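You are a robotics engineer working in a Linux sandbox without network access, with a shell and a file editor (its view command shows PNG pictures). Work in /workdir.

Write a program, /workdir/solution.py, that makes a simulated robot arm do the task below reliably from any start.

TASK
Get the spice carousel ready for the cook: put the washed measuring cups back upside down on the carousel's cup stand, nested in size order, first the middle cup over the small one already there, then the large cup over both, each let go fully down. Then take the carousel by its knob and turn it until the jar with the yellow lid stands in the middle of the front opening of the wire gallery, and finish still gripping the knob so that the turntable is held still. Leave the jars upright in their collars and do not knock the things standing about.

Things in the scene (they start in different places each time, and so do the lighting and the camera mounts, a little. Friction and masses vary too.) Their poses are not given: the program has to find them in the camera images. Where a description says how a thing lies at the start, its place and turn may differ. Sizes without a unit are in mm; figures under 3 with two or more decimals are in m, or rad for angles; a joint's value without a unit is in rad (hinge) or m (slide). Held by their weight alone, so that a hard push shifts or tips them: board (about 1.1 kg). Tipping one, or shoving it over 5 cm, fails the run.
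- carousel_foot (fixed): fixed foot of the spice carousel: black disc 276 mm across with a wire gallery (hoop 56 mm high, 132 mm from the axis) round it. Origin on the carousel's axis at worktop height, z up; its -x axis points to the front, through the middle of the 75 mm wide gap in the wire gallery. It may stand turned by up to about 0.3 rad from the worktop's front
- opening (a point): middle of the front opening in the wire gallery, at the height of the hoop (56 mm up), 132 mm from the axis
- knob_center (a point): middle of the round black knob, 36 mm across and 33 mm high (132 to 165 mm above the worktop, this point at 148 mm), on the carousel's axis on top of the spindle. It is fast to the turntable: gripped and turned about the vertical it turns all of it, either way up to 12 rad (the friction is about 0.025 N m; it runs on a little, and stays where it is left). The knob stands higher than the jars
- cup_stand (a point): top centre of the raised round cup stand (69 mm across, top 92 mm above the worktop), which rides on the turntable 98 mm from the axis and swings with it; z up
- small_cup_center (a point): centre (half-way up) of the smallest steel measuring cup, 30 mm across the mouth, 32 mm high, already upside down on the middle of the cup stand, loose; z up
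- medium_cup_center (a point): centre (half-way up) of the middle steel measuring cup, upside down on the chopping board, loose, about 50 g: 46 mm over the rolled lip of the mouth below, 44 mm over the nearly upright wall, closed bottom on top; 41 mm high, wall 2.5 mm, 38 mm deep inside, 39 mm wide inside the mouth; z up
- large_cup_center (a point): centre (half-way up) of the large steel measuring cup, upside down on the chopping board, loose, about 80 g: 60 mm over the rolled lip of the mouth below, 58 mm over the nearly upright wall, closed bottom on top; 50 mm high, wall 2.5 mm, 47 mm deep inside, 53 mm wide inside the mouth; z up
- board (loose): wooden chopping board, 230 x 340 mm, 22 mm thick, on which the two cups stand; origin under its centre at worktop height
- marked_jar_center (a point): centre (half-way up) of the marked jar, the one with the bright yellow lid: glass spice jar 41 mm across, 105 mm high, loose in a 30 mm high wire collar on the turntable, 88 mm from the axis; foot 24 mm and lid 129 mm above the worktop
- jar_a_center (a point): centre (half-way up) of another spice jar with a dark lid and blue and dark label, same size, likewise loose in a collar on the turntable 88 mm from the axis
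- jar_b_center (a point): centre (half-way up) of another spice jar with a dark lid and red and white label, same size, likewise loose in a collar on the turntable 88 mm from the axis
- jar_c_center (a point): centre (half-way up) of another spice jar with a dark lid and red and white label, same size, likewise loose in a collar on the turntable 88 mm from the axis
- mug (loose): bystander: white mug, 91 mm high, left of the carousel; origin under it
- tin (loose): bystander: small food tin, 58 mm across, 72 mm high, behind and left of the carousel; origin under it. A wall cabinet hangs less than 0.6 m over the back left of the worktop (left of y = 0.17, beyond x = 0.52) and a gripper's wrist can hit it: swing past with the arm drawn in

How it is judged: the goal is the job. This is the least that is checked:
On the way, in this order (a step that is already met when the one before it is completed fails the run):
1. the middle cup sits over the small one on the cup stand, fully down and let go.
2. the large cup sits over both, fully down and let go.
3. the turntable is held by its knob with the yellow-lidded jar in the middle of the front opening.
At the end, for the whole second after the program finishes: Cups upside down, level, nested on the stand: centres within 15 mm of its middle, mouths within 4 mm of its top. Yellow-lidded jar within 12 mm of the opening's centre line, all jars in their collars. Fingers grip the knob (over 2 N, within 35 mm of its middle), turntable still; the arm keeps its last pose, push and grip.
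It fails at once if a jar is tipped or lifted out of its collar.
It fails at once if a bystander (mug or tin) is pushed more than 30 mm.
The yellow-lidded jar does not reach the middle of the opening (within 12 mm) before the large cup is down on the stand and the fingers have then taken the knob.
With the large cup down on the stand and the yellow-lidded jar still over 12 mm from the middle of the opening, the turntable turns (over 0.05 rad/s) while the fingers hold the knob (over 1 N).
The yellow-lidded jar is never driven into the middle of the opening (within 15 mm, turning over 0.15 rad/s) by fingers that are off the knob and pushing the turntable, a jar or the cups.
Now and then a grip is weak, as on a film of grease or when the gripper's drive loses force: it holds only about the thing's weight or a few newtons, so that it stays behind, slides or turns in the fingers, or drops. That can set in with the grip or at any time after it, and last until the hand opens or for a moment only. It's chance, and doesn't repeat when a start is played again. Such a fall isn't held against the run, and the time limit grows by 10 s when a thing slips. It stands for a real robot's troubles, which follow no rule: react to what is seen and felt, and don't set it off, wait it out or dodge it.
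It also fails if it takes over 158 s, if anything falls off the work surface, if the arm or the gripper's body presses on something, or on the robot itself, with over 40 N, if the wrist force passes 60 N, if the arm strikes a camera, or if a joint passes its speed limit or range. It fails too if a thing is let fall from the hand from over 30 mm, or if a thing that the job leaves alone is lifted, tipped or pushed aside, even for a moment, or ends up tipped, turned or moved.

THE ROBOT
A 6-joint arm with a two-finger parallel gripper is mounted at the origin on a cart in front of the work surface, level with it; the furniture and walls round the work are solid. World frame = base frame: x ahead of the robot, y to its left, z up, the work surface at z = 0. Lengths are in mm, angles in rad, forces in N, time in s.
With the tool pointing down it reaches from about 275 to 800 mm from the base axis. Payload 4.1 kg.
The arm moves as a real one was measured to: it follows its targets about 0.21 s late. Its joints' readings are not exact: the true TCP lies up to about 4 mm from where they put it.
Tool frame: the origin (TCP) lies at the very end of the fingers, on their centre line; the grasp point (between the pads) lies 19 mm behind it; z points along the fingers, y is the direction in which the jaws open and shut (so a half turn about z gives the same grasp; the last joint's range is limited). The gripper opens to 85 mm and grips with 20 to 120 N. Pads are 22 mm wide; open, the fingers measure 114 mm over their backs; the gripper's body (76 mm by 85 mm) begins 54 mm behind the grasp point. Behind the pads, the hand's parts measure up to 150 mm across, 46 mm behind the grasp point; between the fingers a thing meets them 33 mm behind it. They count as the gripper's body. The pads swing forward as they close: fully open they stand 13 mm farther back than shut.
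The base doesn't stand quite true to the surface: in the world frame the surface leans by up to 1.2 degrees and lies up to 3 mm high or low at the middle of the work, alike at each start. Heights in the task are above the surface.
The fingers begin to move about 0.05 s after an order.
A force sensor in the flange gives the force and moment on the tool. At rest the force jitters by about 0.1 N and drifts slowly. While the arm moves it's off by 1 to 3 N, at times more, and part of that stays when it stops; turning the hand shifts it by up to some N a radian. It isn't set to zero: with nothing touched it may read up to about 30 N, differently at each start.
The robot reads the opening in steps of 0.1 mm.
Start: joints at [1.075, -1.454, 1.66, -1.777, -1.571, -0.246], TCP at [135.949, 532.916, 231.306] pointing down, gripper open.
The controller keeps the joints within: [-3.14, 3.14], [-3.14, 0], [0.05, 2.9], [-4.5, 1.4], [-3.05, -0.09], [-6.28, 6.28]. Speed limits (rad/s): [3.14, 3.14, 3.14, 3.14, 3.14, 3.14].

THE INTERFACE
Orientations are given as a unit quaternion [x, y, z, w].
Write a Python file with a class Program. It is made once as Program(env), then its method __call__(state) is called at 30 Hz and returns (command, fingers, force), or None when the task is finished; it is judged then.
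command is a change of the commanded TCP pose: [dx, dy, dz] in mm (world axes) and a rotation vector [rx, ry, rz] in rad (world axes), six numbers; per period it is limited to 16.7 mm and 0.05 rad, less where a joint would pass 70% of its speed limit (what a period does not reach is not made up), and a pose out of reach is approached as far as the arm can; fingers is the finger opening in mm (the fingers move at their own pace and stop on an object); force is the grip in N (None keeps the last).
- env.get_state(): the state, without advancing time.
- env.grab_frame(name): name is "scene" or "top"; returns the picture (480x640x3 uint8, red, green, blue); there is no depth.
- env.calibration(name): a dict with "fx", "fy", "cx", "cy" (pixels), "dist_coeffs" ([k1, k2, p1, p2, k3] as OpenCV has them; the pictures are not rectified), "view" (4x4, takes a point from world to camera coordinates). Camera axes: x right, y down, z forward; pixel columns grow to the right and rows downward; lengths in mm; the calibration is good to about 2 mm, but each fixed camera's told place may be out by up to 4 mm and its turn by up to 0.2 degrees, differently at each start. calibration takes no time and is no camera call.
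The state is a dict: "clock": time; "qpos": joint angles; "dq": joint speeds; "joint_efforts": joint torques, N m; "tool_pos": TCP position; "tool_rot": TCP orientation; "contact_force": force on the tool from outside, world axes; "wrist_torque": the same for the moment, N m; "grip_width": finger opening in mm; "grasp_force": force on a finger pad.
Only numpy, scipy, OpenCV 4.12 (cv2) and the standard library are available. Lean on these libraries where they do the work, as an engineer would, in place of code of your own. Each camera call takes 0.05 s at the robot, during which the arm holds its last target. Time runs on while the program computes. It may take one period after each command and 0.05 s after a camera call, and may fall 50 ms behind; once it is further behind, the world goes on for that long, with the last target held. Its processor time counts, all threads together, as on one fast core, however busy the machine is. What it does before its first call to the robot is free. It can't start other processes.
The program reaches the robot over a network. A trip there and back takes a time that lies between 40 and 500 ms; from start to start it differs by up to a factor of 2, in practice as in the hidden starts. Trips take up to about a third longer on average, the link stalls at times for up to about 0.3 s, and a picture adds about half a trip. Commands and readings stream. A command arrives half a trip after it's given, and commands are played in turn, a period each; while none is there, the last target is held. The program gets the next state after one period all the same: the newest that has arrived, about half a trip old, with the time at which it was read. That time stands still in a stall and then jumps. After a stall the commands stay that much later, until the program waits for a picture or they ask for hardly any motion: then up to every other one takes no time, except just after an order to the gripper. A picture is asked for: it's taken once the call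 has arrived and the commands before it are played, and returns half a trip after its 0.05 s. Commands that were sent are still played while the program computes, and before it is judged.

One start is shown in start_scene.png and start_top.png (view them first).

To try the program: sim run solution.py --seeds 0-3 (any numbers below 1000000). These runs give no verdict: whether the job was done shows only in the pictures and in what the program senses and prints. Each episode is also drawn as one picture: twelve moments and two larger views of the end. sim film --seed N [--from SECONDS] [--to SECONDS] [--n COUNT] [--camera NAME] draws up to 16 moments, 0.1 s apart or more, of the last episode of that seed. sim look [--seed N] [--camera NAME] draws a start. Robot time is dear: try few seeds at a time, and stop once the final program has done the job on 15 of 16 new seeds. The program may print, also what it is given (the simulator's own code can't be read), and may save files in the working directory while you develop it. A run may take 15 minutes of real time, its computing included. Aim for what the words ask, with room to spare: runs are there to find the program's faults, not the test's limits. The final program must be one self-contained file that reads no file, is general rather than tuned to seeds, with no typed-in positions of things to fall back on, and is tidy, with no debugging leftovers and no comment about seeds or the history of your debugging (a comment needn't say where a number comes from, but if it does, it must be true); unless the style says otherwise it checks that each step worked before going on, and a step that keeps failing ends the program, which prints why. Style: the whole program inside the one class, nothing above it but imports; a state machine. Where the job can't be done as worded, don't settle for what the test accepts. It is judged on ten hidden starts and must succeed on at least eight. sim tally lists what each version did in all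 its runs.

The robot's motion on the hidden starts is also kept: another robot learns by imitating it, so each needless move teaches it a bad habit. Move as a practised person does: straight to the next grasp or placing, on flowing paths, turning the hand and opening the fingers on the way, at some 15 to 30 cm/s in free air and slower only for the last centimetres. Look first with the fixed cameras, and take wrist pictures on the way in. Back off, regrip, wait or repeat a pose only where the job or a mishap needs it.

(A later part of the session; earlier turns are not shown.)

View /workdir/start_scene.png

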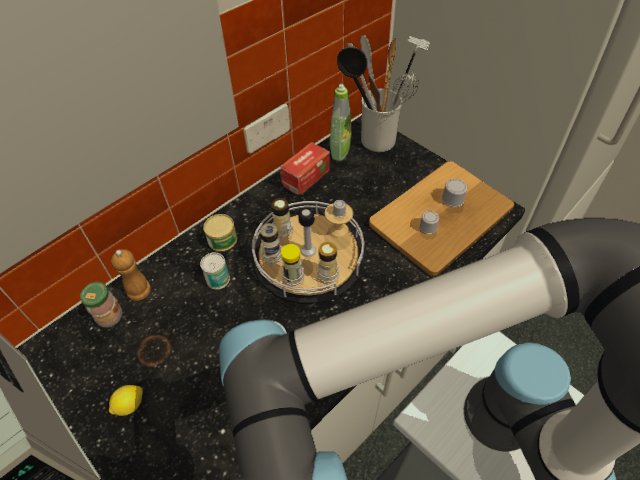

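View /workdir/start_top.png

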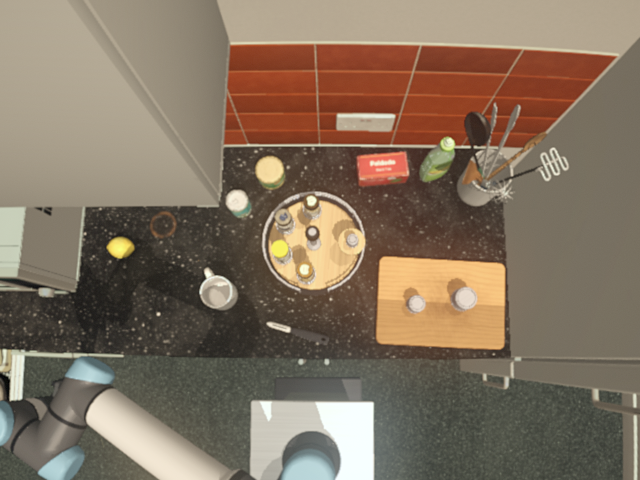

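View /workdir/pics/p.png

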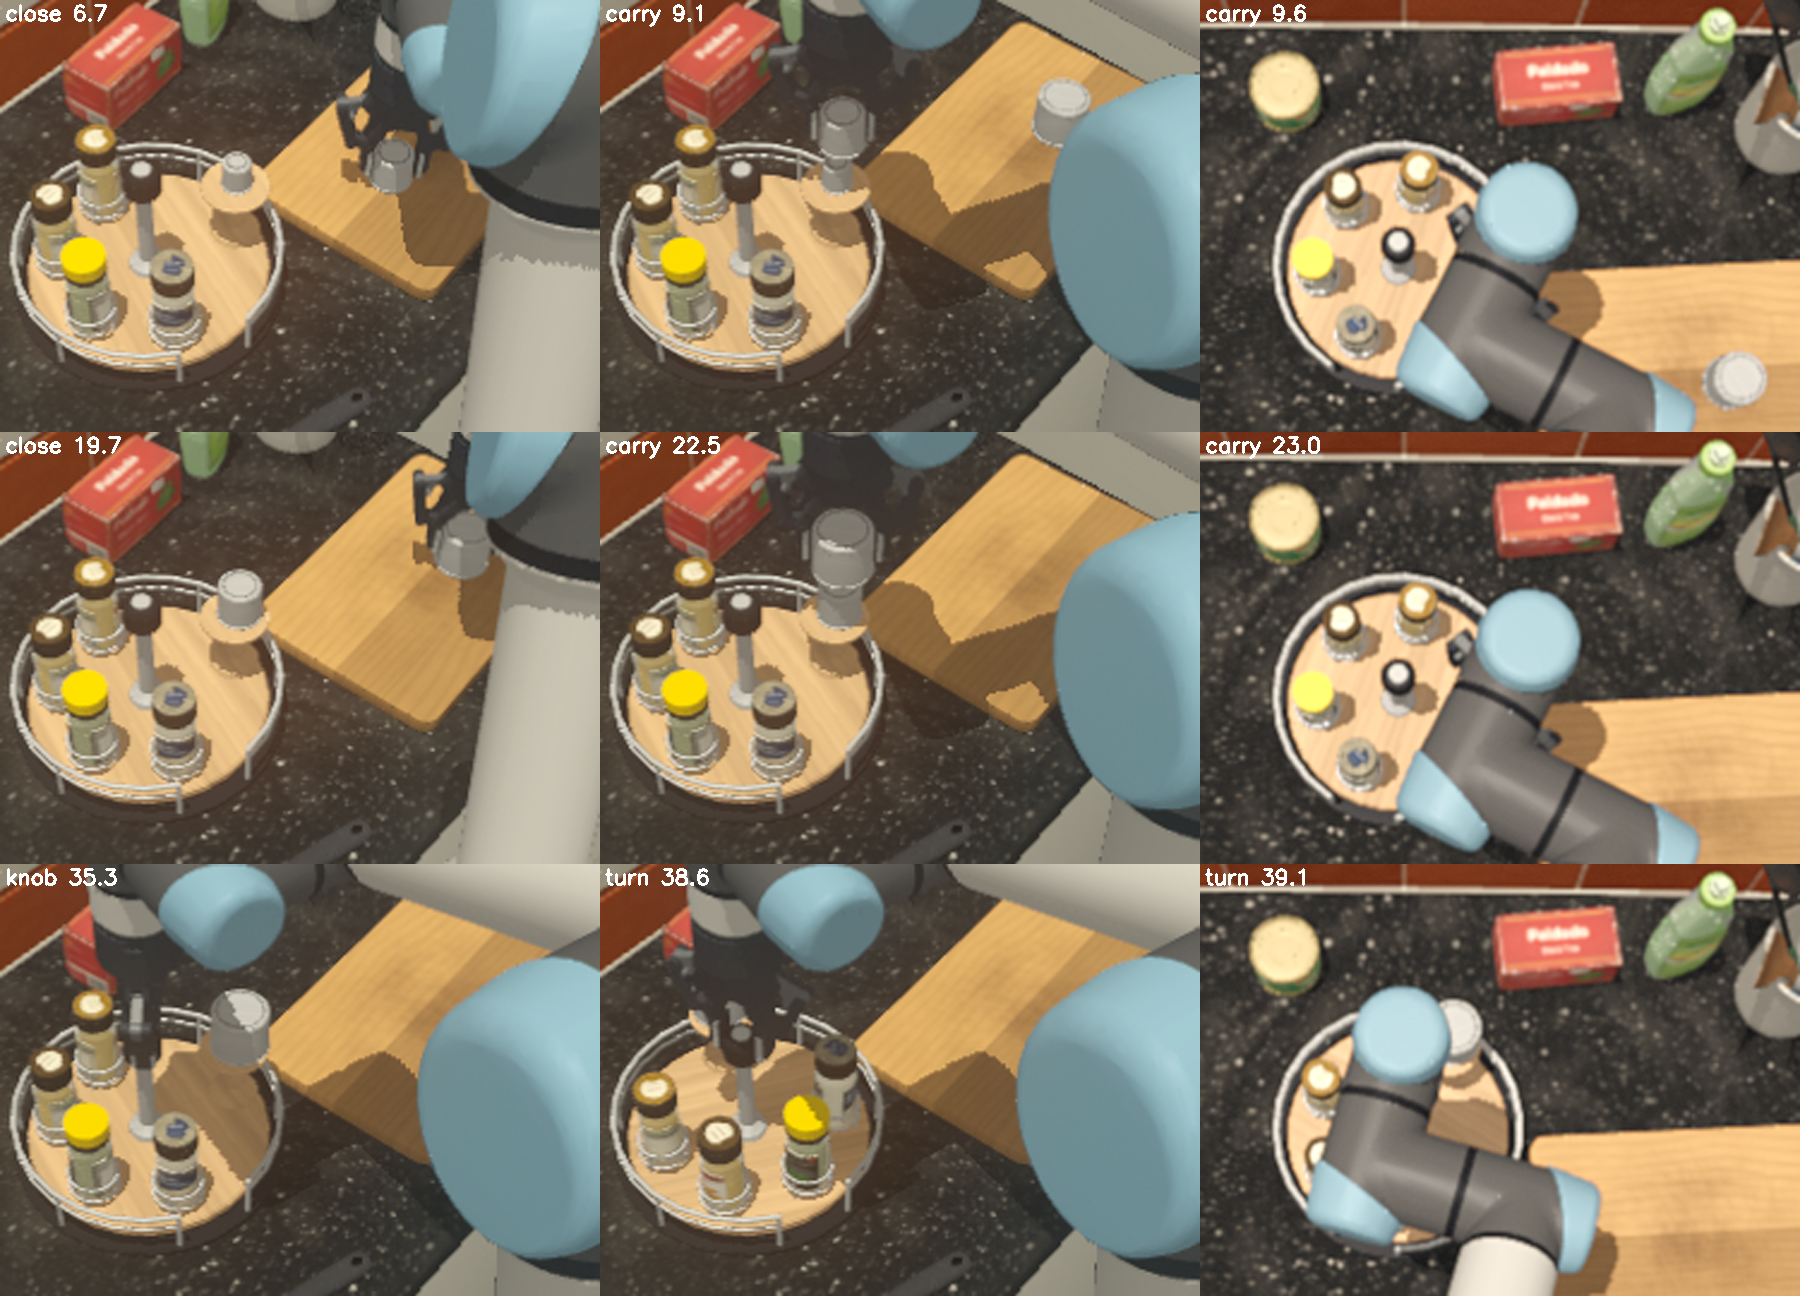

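```bash
cd /workdir; cat > solution.py <<'E'
import cv2
import numpy as np
from scipy.interpolate import BSpline
from scipy.ndimage import maximum_filter
from scipy.optimize import least_squares
from scipy.spatial.transform import Rotation


class Program:
    """Nests two measuring cups on the spice carousel, then turns the yellow-lidded jar to the front.

    Each state is a generator that yields one command a period and returns the next state.
    Places are in mm in the worktop's frame (z up from its surface), which the survey finds.

    The cups are held with the jaws square to the scene camera's line of sight. Along that line
    the cup keeps its place between the pads, so errors of cameras and arm cancel between picking
    and placing; across it the camera measures them well. The knob is taken with the jaws along
    the line of sight, so that they feel out the one error the camera cannot see.
    """

    DT = 1 / 30
    UP = np.array([0.0, 0.0, 1.0])
    CAMERAS = ("top", "scene")

    # Round things as (height over the foot, radius) of their lowest and highest circles.
    SHAPES = {
        "small": ((1, 15), (32, 13.5)),
        "medium": ((1, 23), (41, 21.5)),
        "large": ((1, 30), (50, 28.5)),
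        "cap": ((0, 9.5),),
        "lid": ((-13, 20), (0, 20)),
    }
    FEATURE = {"small": "steel", "medium": "steel", "large": "steel", "cap": "bright", "lid": "yellow"}
    CUPS = ("small", "medium", "large")
    CUP_WIDTH = {"medium": 44.0, "large": 58.0}
    GRIP_HEIGHT = {"medium": 9.0, "large": 12.0}  # finger ends over the cup's mouth
    BOARD_TOP, STAND_TOP, LID_TOP, KNOB_TOP = 22.0, 92.0, 129.0, 165.0
    HOOP_HEIGHT, HOOP_RADIUS, GAP_WIDTH = 56.0, 132.0, 75.0
    JAR_RADIUS, STAND_RADIUS, KNOB_WIDTH = 88.0, 98.0, 36.0

    GRIP_FORCE = 20.0
    TOUCH_FORCE = 3.0
    FREE_HEIGHT = 230.0  # finger ends clear of everything on the way
    DRAWN_IN = 450.0  # reach that keeps the wrist clear of the wall cabinet
    HOVER = 22.0  # mouth of the held cup over the nest when it is aimed
    MIN_CONTRAST = 0.15
    MAX_TRIES = 4

    def __init__(self, env):
        cv2.setNumThreads(1)
        self.env = env
        self.lens, self.view, self.maps = {}, {}, {}
        for cam in self.CAMERAS:
            c = env.calibration(cam)
            matrix = np.array([[c["fx"], 0, c["cx"]], [0, c["fy"], c["cy"]], [0, 0, 1.0]])
            self.lens[cam] = (matrix, np.asarray(c["dist_coeffs"], float))
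            self.view[cam] = np.asarray(c["view"], float)
        self.surface = np.eye(4)  # worktop frame to world
        self.place = {}  # foot of each thing
        self.cup = "medium"  # the cup to be put back next, None when both are
        self.bias = np.zeros(3)  # where the cameras see the hand, less where it is sent
        self.fingers = 85.0
        self.tries = {}
        self.phase = "survey"
        self.commands = self.run()

    def __call__(self, state):
        self.state = state
        return next(self.commands, None)

    def run(self):
        state = self.survey
        while state is not None:
            self.phase = state.__name__
            state = yield from state()

    def retry(self, state, trouble):
        """Go on with `state` after a trouble, or end the program if the trouble keeps coming."""
        self.tries[trouble] = self.tries.get(trouble, 0) + 1
        if self.tries[trouble] >= self.MAX_TRIES:
            print(f"Giving up after {self.MAX_TRIES} tries: {trouble}.")
            return None
        print(f"{self.state['clock']:.1f} s: {trouble}; trying again.")
        return state

    # ------------------------------------------------------------------ states

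    def survey(self):
        """Find everything with both cameras while the arm is out of their way."""
        self.take_over_pose()
        self.photograph(*self.CAMERAS)
        axis = self.find_hoop()
        feet = {
            "cap": axis + self.KNOB_TOP * self.UP,
            "lid": self.find_on_carousel(self.CAMERAS, "lid", axis),
            "small": self.find_on_carousel(self.CAMERAS, "small", axis),
            "medium": self.find_cup("medium", self.BOARD_TOP)[0],
            "large": self.find_cup("large", self.BOARD_TOP)[0],
        }
        pixels = {cam: [] for cam in self.CAMERAS}
        for name, foot in feet.items():
            for cam in self.CAMERAS:
                pixel, contrast = self.fit(cam, name, foot, 6)
                if contrast < self.MIN_CONTRAST:
                    yield self.step()
                    return self.retry(self.survey, f"the {cam} camera does not show the {name} outline")
                pixels[cam].append(pixel)
        self.place = dict(zip(feet, self.adjust(np.array(list(feet.values())), pixels)))
        self.axis = self.place["cap"] * [1, 1, 0]
        self.gap = self.find_gap()
        sight = self.place["small"] - self.eye("scene")
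        self.cup_yaw = self.bearing(sight) - np.pi / 2
        self.across = self.heading(self.cup_yaw)
        self.take_over_pose()
        self.lookout = self.pos, self.yaw
        return self.fetch

    def fetch(self):
        """Go to the cup and close on it, checking meanwhile that the one before it is in place."""
        width = self.CUP_WIDTH[self.cup]
        goal = self.place[self.cup] + self.GRIP_HEIGHT[self.cup] * self.UP - self.bias
        way = self.way_to(goal) + [goal + 150 * self.UP, goal + 75 * self.UP, goal]
        yield from self.travel(way, self.cup_yaw, opening=width + 26)
        yield from self.wait(0.15)
        self.fingers = 0.0
        yield self.step()
        if self.cup == "large":
            yield from self.wait(0.1)
            if not self.see_nested("medium"):
                return self.retry(self.recover, "the medium cup is not on the stand")
        if not (yield from self.await_grip(width)):
            return self.retry(self.recover, f"no hold on the {self.cup} cup")
        self.hold = self.tcp()[2] - self.place[self.cup][2]  # finger ends over the cup's mouth
        return self.carry

    def carry(self):
        """Bring the cup over the nest in one arc."""
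        hover = self.nest_top() + (self.HOVER + self.hold) * self.UP - self.bias
        way = [self.pos + 135 * self.UP, hover + 30 * self.UP, hover + 12 * self.UP, hover]
        for command in self.travel(way):
            yield command
            if not self.holding(self.CUP_WIDTH[self.cup]):
                yield from self.brake()
                return self.retry(self.recover, f"the {self.cup} cup slipped out")
        return self.aim

    def aim(self):
        """Measure where the held cup hangs."""
        yield from self.wait(0.25)
        self.photograph("scene")
        expected = self.pos + self.bias - self.hold * self.UP
        pixel, contrast = self.fit("scene", self.cup, expected - 6 * self.UP, 9)
        if contrast < self.MIN_CONTRAST or not self.holding(self.CUP_WIDTH[self.cup]):
            return self.retry(self.recover, f"the {self.cup} cup is not seen in the hand")
        error = self.unproject("scene", pixel, expected[2]) - expected
        self.bias = self.bias + (error @ self.across) * self.across
        sight = expected - self.eye("scene")
        sag = np.cross(self.across, error)[2] * sight[2] / np.hypot(*sight[:2])
        print('DBG aim', self.cup, 'lat %.1f sag %.1f c %.2f hold %.1f' % (error @ self.across, sag, contrast, self.hold))
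        if sag > 2.5:
            self.hold += sag
        return self.lower

    def lower(self):
        """Feel the mouth over the nest's top, then down onto the stand."""
        rest = self.state["contact_force"][2]
        top = self.nest_top() + self.hold * self.UP - self.bias
        seat = np.append(top[:2], self.STAND_TOP + self.hold)

        def touching():
            return self.state["contact_force"][2] - rest > self.TOUCH_FORCE

        def lost():
            return not self.holding(self.CUP_WIDTH[self.cup])

        yield from self.travel([np.append(top[:2], self.pos[2] - 3), top + 6 * self.UP, top - 1.5 * self.UP], accel=400)
        while not (touching() or lost()) and self.tcp()[2] > top[2] - 2.5:
            yield self.step(self.pos - 3 * self.DT * self.UP)
        if not (touching() or lost()):
            for command in self.travel([seat], speed=70, accel=300):
                yield command
                if touching():
                    break
        while not (touching() or lost()) and self.pos[2] > seat[2] - 8:
            yield self.step(self.pos - 2 * self.DT * self.UP)
        print('DBG seat %.1f' % (self.tcp()[2] - seat[2]))
        if lost():
            return self.retry(self.recover, f"the {self.cup} cup slipped out")
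        if self.tcp()[2] > top[2] - 8:
            yield from self.travel([top + self.HOVER * self.UP])
            return self.retry(self.aim, f"the {self.cup} cup caught on the nest")
        return self.release

    def release(self):
        self.fingers = self.CUP_WIDTH[self.cup] + 20
        yield from self.wait(0.2)
        self.place[self.cup] = np.append((self.pos + self.bias)[:2], self.STAND_TOP)
        self.cup = "large" if self.cup == "medium" else None
        return self.fetch if self.cup else self.take_knob

    def recover(self):
        print('DBG recover')
        self.fingers = 85.0
        yield from self.wait(1)
        self.photograph(*self.CAMERAS)
        yield from self.travel(self.way_to(self.lookout[0]) + [self.lookout[0]], self.lookout[1])
        self.photograph(*self.CAMERAS)

    def take_knob(self):
        """Close on the knob, checking meanwhile that the large cup is in place."""
        goal = self.place["cap"] - 27 * self.UP - self.bias
        yaw = self.cup_yaw - np.copysign(np.pi / 2, self.turn_left())
        way = self.way_to(goal) + [goal + 75 * self.UP, goal + 42 * self.UP, goal]
        yield from self.travel(way, yaw, opening=self.KNOB_WIDTH + 28)
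        yield from self.wait(0.2)
        self.fingers = 0.0
        yield from self.wait(0.15)
        if not self.see_nested("large"):
            return self.retry(self.recover, "the large cup is not on the stand")
        self.see_lid()
        if not (yield from self.await_grip(self.KNOB_WIDTH)):
            return self.retry(self.regrip_knob, "no hold on the knob")
        return self.turn

    def turn(self):
        """Turn the jar to the opening; the hand gives way to the spindle as it goes."""
        start, angle = self.yaw, self.turn_left()
        count = int(np.ceil(max(1.5 * abs(angle) / 1.1, 2 * np.sqrt(abs(angle))) / self.DT))
        for u in np.arange(1, count + 1) / count:
            yield self.step(self.give_way(), start + angle * self.ease(u))
        for _ in range(8):
            yield self.step(self.give_way())
        return self.check

    def check(self):
        self.photograph("scene")
        if not self.see_lid():
            return self.retry(self.check, "the yellow lid is not seen")
        miss = abs(self.turn_left()) * self.JAR_RADIUS
        print('DBG miss %.1f' % miss)
        yield self.step(self.give_way())
        if not self.firm() or miss > 12:
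            return self.retry(self.regrip_knob, "the knob slipped")
        if miss > 4:
            return self.retry(self.turn, "the jar is off the middle")
        print(f"Done: cups nested, jar {miss:.1f} mm from the middle of the opening, knob held.")
        return None

    def regrip_knob(self):
        self.fingers = self.KNOB_WIDTH + 16
        yield from self.wait(0.5)
        self.fingers = 0.0
        yield from self.wait(0.7)
        if not (yield from self.await_grip(self.KNOB_WIDTH)):
            return self.retry(self.regrip_knob, "no hold on the knob")
        return self.turn

    # ------------------------------------------------------------------ what the robot knows

    def tcp(self):
        return (self.state["tool_pos"] - self.surface[:3, 3]) @ self.surface[:3, :3]

    def holding(self, width):
        return abs(self.state["grip_width"] - width) < 5

    def firm(self):
        return self.state["grasp_force"] > self.GRIP_FORCE / 2

    def nest_top(self):
        under = self.CUPS[self.CUPS.index(self.cup) - 1]
        return self.place[under] + self.SHAPES[under][-1][0] * self.UP

    def turn_left(self):
        """The shortest turn that brings the yellow lid to the opening."""
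        return (self.gap - self.bearing(self.place["lid"] - self.axis) + np.pi) % (2 * np.pi) - np.pi

    @staticmethod
    def bearing(vector):
        return np.arctan2(vector[1], vector[0])

    @staticmethod
    def heading(angle):
        return np.stack([np.cos(angle), np.sin(angle), 0 * angle], -1)

    # ------------------------------------------------------------------ motion

    @staticmethod
    def hand_down(yaw):
        """The tool pointing down with its jaws opening along the bearing `yaw`."""
        return Rotation.from_euler("xz", [np.pi, yaw + np.pi / 2])

    @staticmethod
    def ease(u):
        return u * u * (3 - 2 * u)

    def take_over_pose(self):
        """Start commanding from the pose at which the arm rests."""
        self.pos, self.velocity = self.tcp(), np.zeros(3)
        self.rot = Rotation.from_matrix(self.surface[:3, :3].T) * Rotation.from_quat(self.state["tool_rot"])
        self.yaw = self.bearing(self.rot.apply([0, 1, 0]))
        self.tilt = (self.rot * self.hand_down(self.yaw).inv()).as_rotvec()

    def step(self, pos=None, yaw=None):
        """The command that takes the target to `pos` and `yaw`; any tilt from the start fades out."""
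        pos = self.pos if pos is None else np.asarray(pos)
        self.yaw = self.yaw if yaw is None else yaw
        self.tilt = 0.9 * self.tilt
        rot = Rotation.from_rotvec(self.tilt) * self.hand_down(self.yaw)
        change = np.array([pos - self.pos, (rot * self.rot.inv()).as_rotvec()])
        self.pos, self.rot, self.velocity = pos, rot, change[0] / self.DT
        return (change @ self.surface[:3, :3].T).ravel(), self.fingers, self.GRIP_FORCE

    def wait(self, seconds):
        for _ in range(round(seconds / self.DT)):
            yield self.step()

    def brake(self):
        velocity = self.velocity
        for share in np.linspace(0.9, 0, 7):
            yield self.step(self.pos + share * velocity * self.DT)

    def await_grip(self, width):
        for _ in range(round(1.6 / self.DT)):
            if self.holding(width) and self.firm():
                return True
            yield self.step()
        return False

    def give_way(self):
        """The target moved towards where the thing in the hand has pulled the arm."""
        return self.pos + 0.15 * (self.tcp() - self.pos)

    def way_to(self, goal):
        """Guide points that lead up from between things and, on a long swing, round with the arm drawn in."""
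        way = [self.pos + rise * self.UP for rise in (55, 105) if self.pos[2] < self.KNOB_TOP]
        start, end = self.bearing(self.pos), self.bearing(goal)
        if abs(end - start) > 1.0:
            for angle in np.linspace(start, end, 4)[1:3]:
                way.append(self.DRAWN_IN * self.heading(angle) + self.FREE_HEIGHT * self.UP)
        return way

    def travel(self, points, yaw=None, opening=None, speed=280.0, accel=600.0):
        """Follow the spline that the points guide, turning the hand and setting the fingers on the way."""
        points = np.vstack([self.pos, points])
        degree = min(3, len(points) - 1)
        knots = np.pad(np.linspace(0, 1, len(points) - degree + 1), degree, "edge")
        path = BSpline(knots, points, degree)(np.linspace(0, 1, 150))
        legs = np.diff(path, axis=0)
        lengths = np.linalg.norm(legs, axis=1) + 1e-9
        run = np.append(0, np.cumsum(lengths))
        bend = np.linalg.norm(np.diff(legs / lengths[:, None], axis=0), axis=1) / lengths[1:]
        limits = np.pad(np.minimum(speed ** 2, 1.5 * accel / (bend + 1e-9)), 1)
        speeds = np.sqrt((limits + 2 * accel * np.abs(run[:, None] - run)).min(1))
        times = np.append(0, np.cumsum(2 * lengths / (speeds[1:] + speeds[:-1])))
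        start, angle = self.yaw, 0.0 if yaw is None else yaw - self.yaw
        count = int(np.ceil(max(times[-1], 1.5 * abs(angle) / 1.4) / self.DT))
        for u in np.arange(1, count + 1) / count:
            if opening is not None and u > 0.4:
                self.fingers = opening
            yield self.step([np.interp(u * times[-1], times, c) for c in path.T], start + angle * self.ease(u))

    # ------------------------------------------------------------------ cameras

    def photograph(self, *cams):
        for cam in cams:
            red, green, blue = cv2.split(self.env.grab_frame(cam).astype(np.float32))
            self.maps[cam] = {
                "steel": np.minimum(blue / (red + 1), 1) * np.minimum(blue / 80, 1),
                "bright": blue / 200,
                "yellow": (2 * green - red - blue) / 200,
            }
        self.state = self.env.get_state()

    def project(self, cam, points, view=None):
        view = self.view[cam] if view is None else view
        matrix, (k1, k2, _, _, k3) = self.lens[cam]
        p = np.asarray(points, float) @ view[:3, :3].T + view[:3, 3]
        p = p[..., :2] / p[..., 2:]
        r2 = (p * p).sum(-1, keepdims=True)
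        return p * (1 + r2 * (k1 + r2 * (k2 + r2 * k3))) * np.diag(matrix)[:2] + matrix[:2, 2]

    def eye(self, cam):
        return np.linalg.inv(self.view[cam])[:3, 3]

    def unproject(self, cam, pixel, height):
        ray = np.append(cv2.undistortPoints(np.reshape(pixel, (1, 1, 2)), *self.lens[cam]), 1)
        ray, eye = ray @ self.view[cam][:3, :3], self.eye(cam)
        return eye + ray * (height - eye[2]) / ray[2]

    def adjust(self, feet, pixels):
        """Solve at once for the worktop's lean, both cameras' errors and the things' places."""
        def motion(turn, shift):
            m = np.eye(4)
            m[:3, :3], m[:3, 3] = cv2.Rodrigues(np.array(turn, float))[0], shift
            return m

        middle = motion([0, 0, 0], feet.mean(0) * [1, 1, 0])
        spread = np.concatenate([[0.012, 0.012, 2.0], np.tile([0.0017] * 3 + [2.0] * 3, 2)])

        def unpack(v):
            e = v[:15] * spread
            surface = middle @ motion([e[0], e[1], 0], [0, 0, e[2]]) @ np.linalg.inv(middle)
            views = {c: motion(*d) @ self.view[c] @ surface for c, d in zip(self.CAMERAS, e[3:].reshape(2, 2, 3))}
            return surface, views, feet + v[15:].reshape(-1, 2) @ np.eye(2, 3)

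        def misfit(v):
            _, views, places = unpack(v)
            return np.concatenate([v[:15]] + [(self.project(c, places, views[c]) - pixels[c]).ravel() / 0.25 for c in views])

        self.surface, self.view, places = unpack(least_squares(misfit, np.zeros(15 + 2 * len(feet)), method="lm").x)
        return places

    # ------------------------------------------------------------------ outlines

    def sample(self, cam, feature, pixels):
        pixels = np.asarray(pixels, np.float32)
        rows = pixels.reshape(-1, pixels.shape[-2], 2)
        values = cv2.remap(self.maps[cam][feature], rows, None, cv2.INTER_LINEAR, borderMode=cv2.BORDER_REPLICATE)
        return values.reshape(pixels.shape[:-1])

    def outline(self, cam, name, foot):
        """A round thing's silhouette, as pixel offsets from its foot, and the outward normals."""
        circle = self.heading(np.linspace(0, 2 * np.pi, 48, endpoint=False))
        rings = np.vstack([foot + z * self.UP + r * circle for z, r in self.SHAPES[name]])
        hull = cv2.convexHull((self.project(cam, rings) - self.project(cam, foot)).astype(np.float32))[:, 0]
        hull = np.vstack([hull, hull[:1]])
        run = np.append(0, np.cumsum(np.linalg.norm(np.diff(hull, axis=0), axis=1)))
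        points = np.stack([np.interp(np.linspace(0, run[-1], 48, endpoint=False), run, h) for h in hull.T], -1)
        along = np.roll(points, -1, 0) - np.roll(points, 1, 0)
        return points, along[:, ::-1] * [1, -1] / np.linalg.norm(along, axis=1, keepdims=True)

    def contrast(self, cam, name, outline, pixels, band=1.2):
        """Mean step of the thing's colour across its outline, put at each of the pixels."""
        points, normals = outline
        inside, outside = (self.sample(cam, self.FEATURE[name], pixels[:, None] + (points + side * normals))
                           for side in (-band, band))
        return (inside - outside).mean(1)

    def fit(self, cam, name, foot, reach):
        """The pixel of a thing's foot, sought within `reach` pixels of `foot`, and its contrast."""
        outline, best = self.outline(cam, name, foot), self.project(cam, foot)
        for span, pitch in ((reach, 1.0), (0.75, 0.25), (0.2, 0.1)):
            steps = np.arange(-span, span + 1e-6, pitch)
            pixels = best + np.stack(np.meshgrid(steps, steps), -1).reshape(-1, 2)
            score = self.contrast(cam, name, outline, pixels)
            best = pixels[score.argmax()]
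        return best, score.max()

    # ------------------------------------------------------------------ finding things

    def ring_search(self, feature, height, ring, surround):
        """Over the worktop in reach, seen from above: how far a ring outshines the ring around it."""
        x, y = np.meshgrid(np.arange(280, 800, 2.0), np.arange(-600, 400, 2.0), indexing="ij")
        grid = np.stack([x, y, np.full_like(x, height)], -1)
        steps = 2 * np.arange(-(surround[1] // 2), surround[1] // 2 + 1)
        radius = np.hypot(*np.meshgrid(steps, steps))
        inner, outer = ((radius >= low) & (radius <= high) for low, high in (ring, surround))
        image = self.sample("top", feature, self.project("top", grid))
        return grid * [1, 1, 0], cv2.filter2D(image, -1, inner / inner.sum() - outer / outer.sum())

    def find_hoop(self):
        r = self.HOOP_RADIUS
        grid, score = self.ring_search("bright", self.HOOP_HEIGHT, (r - 3, r + 3), (r + 7, r + 13))
        return grid[np.unravel_index(score.argmax(), score.shape)]

    def find_gap(self):
        """The bearing of the opening from the axis: the hoop's two ends with the dark gap between."""
        pitch = 0.005
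        angles = np.pi + np.arange(-0.9, 0.9, pitch)
        centre = self.axis + self.HOOP_HEIGHT * self.UP
        arcs = [centre + (self.HOOP_RADIUS + d) * self.heading(angles) for d in (-1, 1, 3)]
        wire = self.sample("top", "bright", self.project("top", arcs)).max(0)
        half = int(np.arcsin(self.GAP_WIDTH / 2 / self.HOOP_RADIUS) / pitch)
        end = np.repeat([1.0, -1.0], 12)
        kernel = np.concatenate([end, np.full(2 * half - 23, -0.1), -end])
        return angles[np.correlate(wire, kernel - kernel.mean(), "valid").argmax() + len(kernel) // 2]

    def find_on_carousel(self, cams, name, axis):
        """Roughly where the yellow lid, or a cup on the stand, is on its circle round the axis."""
        height, radius = (self.LID_TOP, self.JAR_RADIUS) if name == "lid" else (self.STAND_TOP, self.STAND_RADIUS)
        centre, circle = axis + height * self.UP, self.heading(np.arange(0, 2 * np.pi, 0.025))
        feet = np.vstack([centre + (radius + d) * circle for d in (-4, 0, 4)])
        score = sum(self.contrast(c, name, self.outline(c, name, centre), self.project(c, feet), 2.0) for c in cams)
        return feet[score.argmax()]

    def find_cup(self, name, height):
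        """The steel blob standing at `height` that best fits the cup's outline in both cameras."""
        (_, radius), (tall, _) = self.SHAPES[name]
        grid, blob = self.ring_search("steel", height + tall / 2, (0, radius), (radius + 5, radius + 12))
        peaks = blob == maximum_filter(blob, 15)
        feet = grid[peaks][np.argsort(-blob[peaks])[:12]] + height * self.UP
        scores = [min(self.fit(c, name, foot, 5)[1] for c in self.CAMERAS) for foot in feet]
        return feet[np.argmax(scores)], max(scores)

    def see_nested(self, name):
        """Take a picture and tell whether the cup stands where it was let go; note its place."""
        self.photograph("scene")
        pixel, contrast = self.fit("scene", name, self.place[name], 6)
        seen = self.unproject("scene", pixel, self.STAND_TOP)
        d = seen - self.place[name]
        print('DBG nested', name, 'lat %.1f along %.1f c %.2f' % (d @ self.across, np.cross(self.across, d)[2], contrast))
        if contrast < self.MIN_CONTRAST or np.linalg.norm(seen - self.place[name]) > 8:
            return False
        self.place[name] = seen
        return True

    def see_lid(self):
        """Note the yellow lid's place if the last scene picture shows it well."""
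        pixel, contrast = self.fit("scene", "lid", self.find_on_carousel(["scene"], "lid", self.axis), 3)
        old = self.turn_left()
        if contrast > 2 * self.MIN_CONTRAST:
            self.place["lid"] = self.unproject("scene", pixel, self.LID_TOP)
        print('DBG lid c %.2f %.3f -> %.3f' % (contrast, old, self.turn_left()))
        return contrast > 2 * self.MIN_CONTRAST
E
cat > dev/go.sh <<'E'
cd /workdir; cat ${2:-solution.py} dev/wrap.txt > dev/dbg.py; sim run dev/dbg.py --seeds $1
E
bash dev/go.sh 1-4
```

```text
seed 1: ran (34.38 s, 0.38 s of it while the program computed)
  peaks (forces smoothed over 0.04 s; joint_speed as a share of its limit): {'wrist_N': 34.2, 'joint_speed': 0.53}
  printed:
    KEY -22.149
    DBG aim medium lat 1.5 sag -3.8 c 0.23 hold 9.9
    DBG seat 30.3
    11.8 s: the medium cup caught on the nest; trying again.
    DBG aim medium lat -0.5 sag -0.8 c 0.23 hold 9.9
    DBG seat 2.7
    DBG nested medium lat -1.1 along 7.3 c 0.34
    DBG aim large lat -0.1 sag -0.7 c 0.22 hold 12.8
    DBG seat -1.1
    DBG nested large lat -0.1 along 2.0 c 0.29
    DBG lid c 0.74 2.336 -> 2.305
    DBG lid c 0.73 2.305 -> -0.019
    DBG miss 1.7
    Done: cups nested, jar 1.7 mm from the middle of the opening, knob held.
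seed 2: ran (31.97 s, 0.5 s of it while the program computed)
  peaks (forces smoothed over 0.04 s; joint_speed as a share of its limit): {'wrist_N': 21.63, 'joint_speed': 0.52}
  printed:
    KEY -8.552
    DBG aim medium lat 0.5 sag -2.7 c 0.21 hold 9.8
    DBG seat -0.9
    DBG nested medium lat -1.7 along 2.6 c 0.36
    DBG aim large lat -0.2 sag -0.8 c 0.26 hold 12.8
    DBG seat -0.7
    DBG nested large lat -1.2 along 0.7 c 0.40
    DBG lid c 0.75 2.182 -> 2.176
    DBG lid c 0.72 2.176 -> -0.008
    DBG miss 0.7
    Done: cups nested, jar 0.7 mm from the middle of the opening, knob held.
seed 3: ran (31.97 s, 0.43 s of it while the program computed)
  peaks (forces smoothed over 0.04 s; joint_speed as a share of its limit): {'wrist_N': 19.89, 'joint_speed': 0.35}
  printed:
    KEY -15.950
    DBG aim medium lat 2.7 sag -0.2 c 0.20 hold 9.8
    DBG seat 0.4
    DBG nested medium lat -1.0 along 2.5 c 0.30
    DBG aim large lat -0.2 sag -1.4 c 0.26 hold 12.9
    DBG seat 0.9
    DBG nested large lat -0.8 along 3.0 c 0.35
    DBG lid c 0.72 -2.832 -> -2.854
    DBG lid c 0.38 -2.854 -> -0.011
    DBG miss 1.0
    Done: cups nested, jar 1.0 mm from the middle of the opening, knob held.
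seed 4: ran (29.51 s, 0.23 s of it while the program computed)
  peaks (forces smoothed over 0.04 s; joint_speed as a share of its limit): {'wrist_N': 26.81, 'joint_speed': 0.54}
  printed:
    KEY -17.741
    DBG aim medium lat 3.2 sag -1.0 c 0.23 hold 9.8
    DBG seat 0.5
    DBG nested medium lat 0.2 along 2.0 c 0.26
    DBG aim large lat 0.7 sag -1.6 c 0.20 hold 12.8
    DBG seat 37.9
    19.4 s: the large cup caught on the nest; trying again.
    DBG aim large lat -1.2 sag 1.8 c 0.19 hold 12.8
    DBG seat 2.3
    DBG nested large lat 0.7 along 7.3 c 0.31
    DBG lid c 0.59 0.569 -> 0.351
    DBG lid c 0.44 0.351 -> -0.000
    DBG miss 0.0
    Done: cups nested, jar 0.0 mm from the middle of the opening, knob held.
seed 1 drawn, picture: /workdir/pics/film_19_1.png
seed 2 drawn, picture: /workdir/pics/film_19_2.png
seed 3 drawn, picture: /workdir/pics/film_19_3.png
seed 4 drawn, picture: /workdir/pics/film_19_4.png
4 run
```

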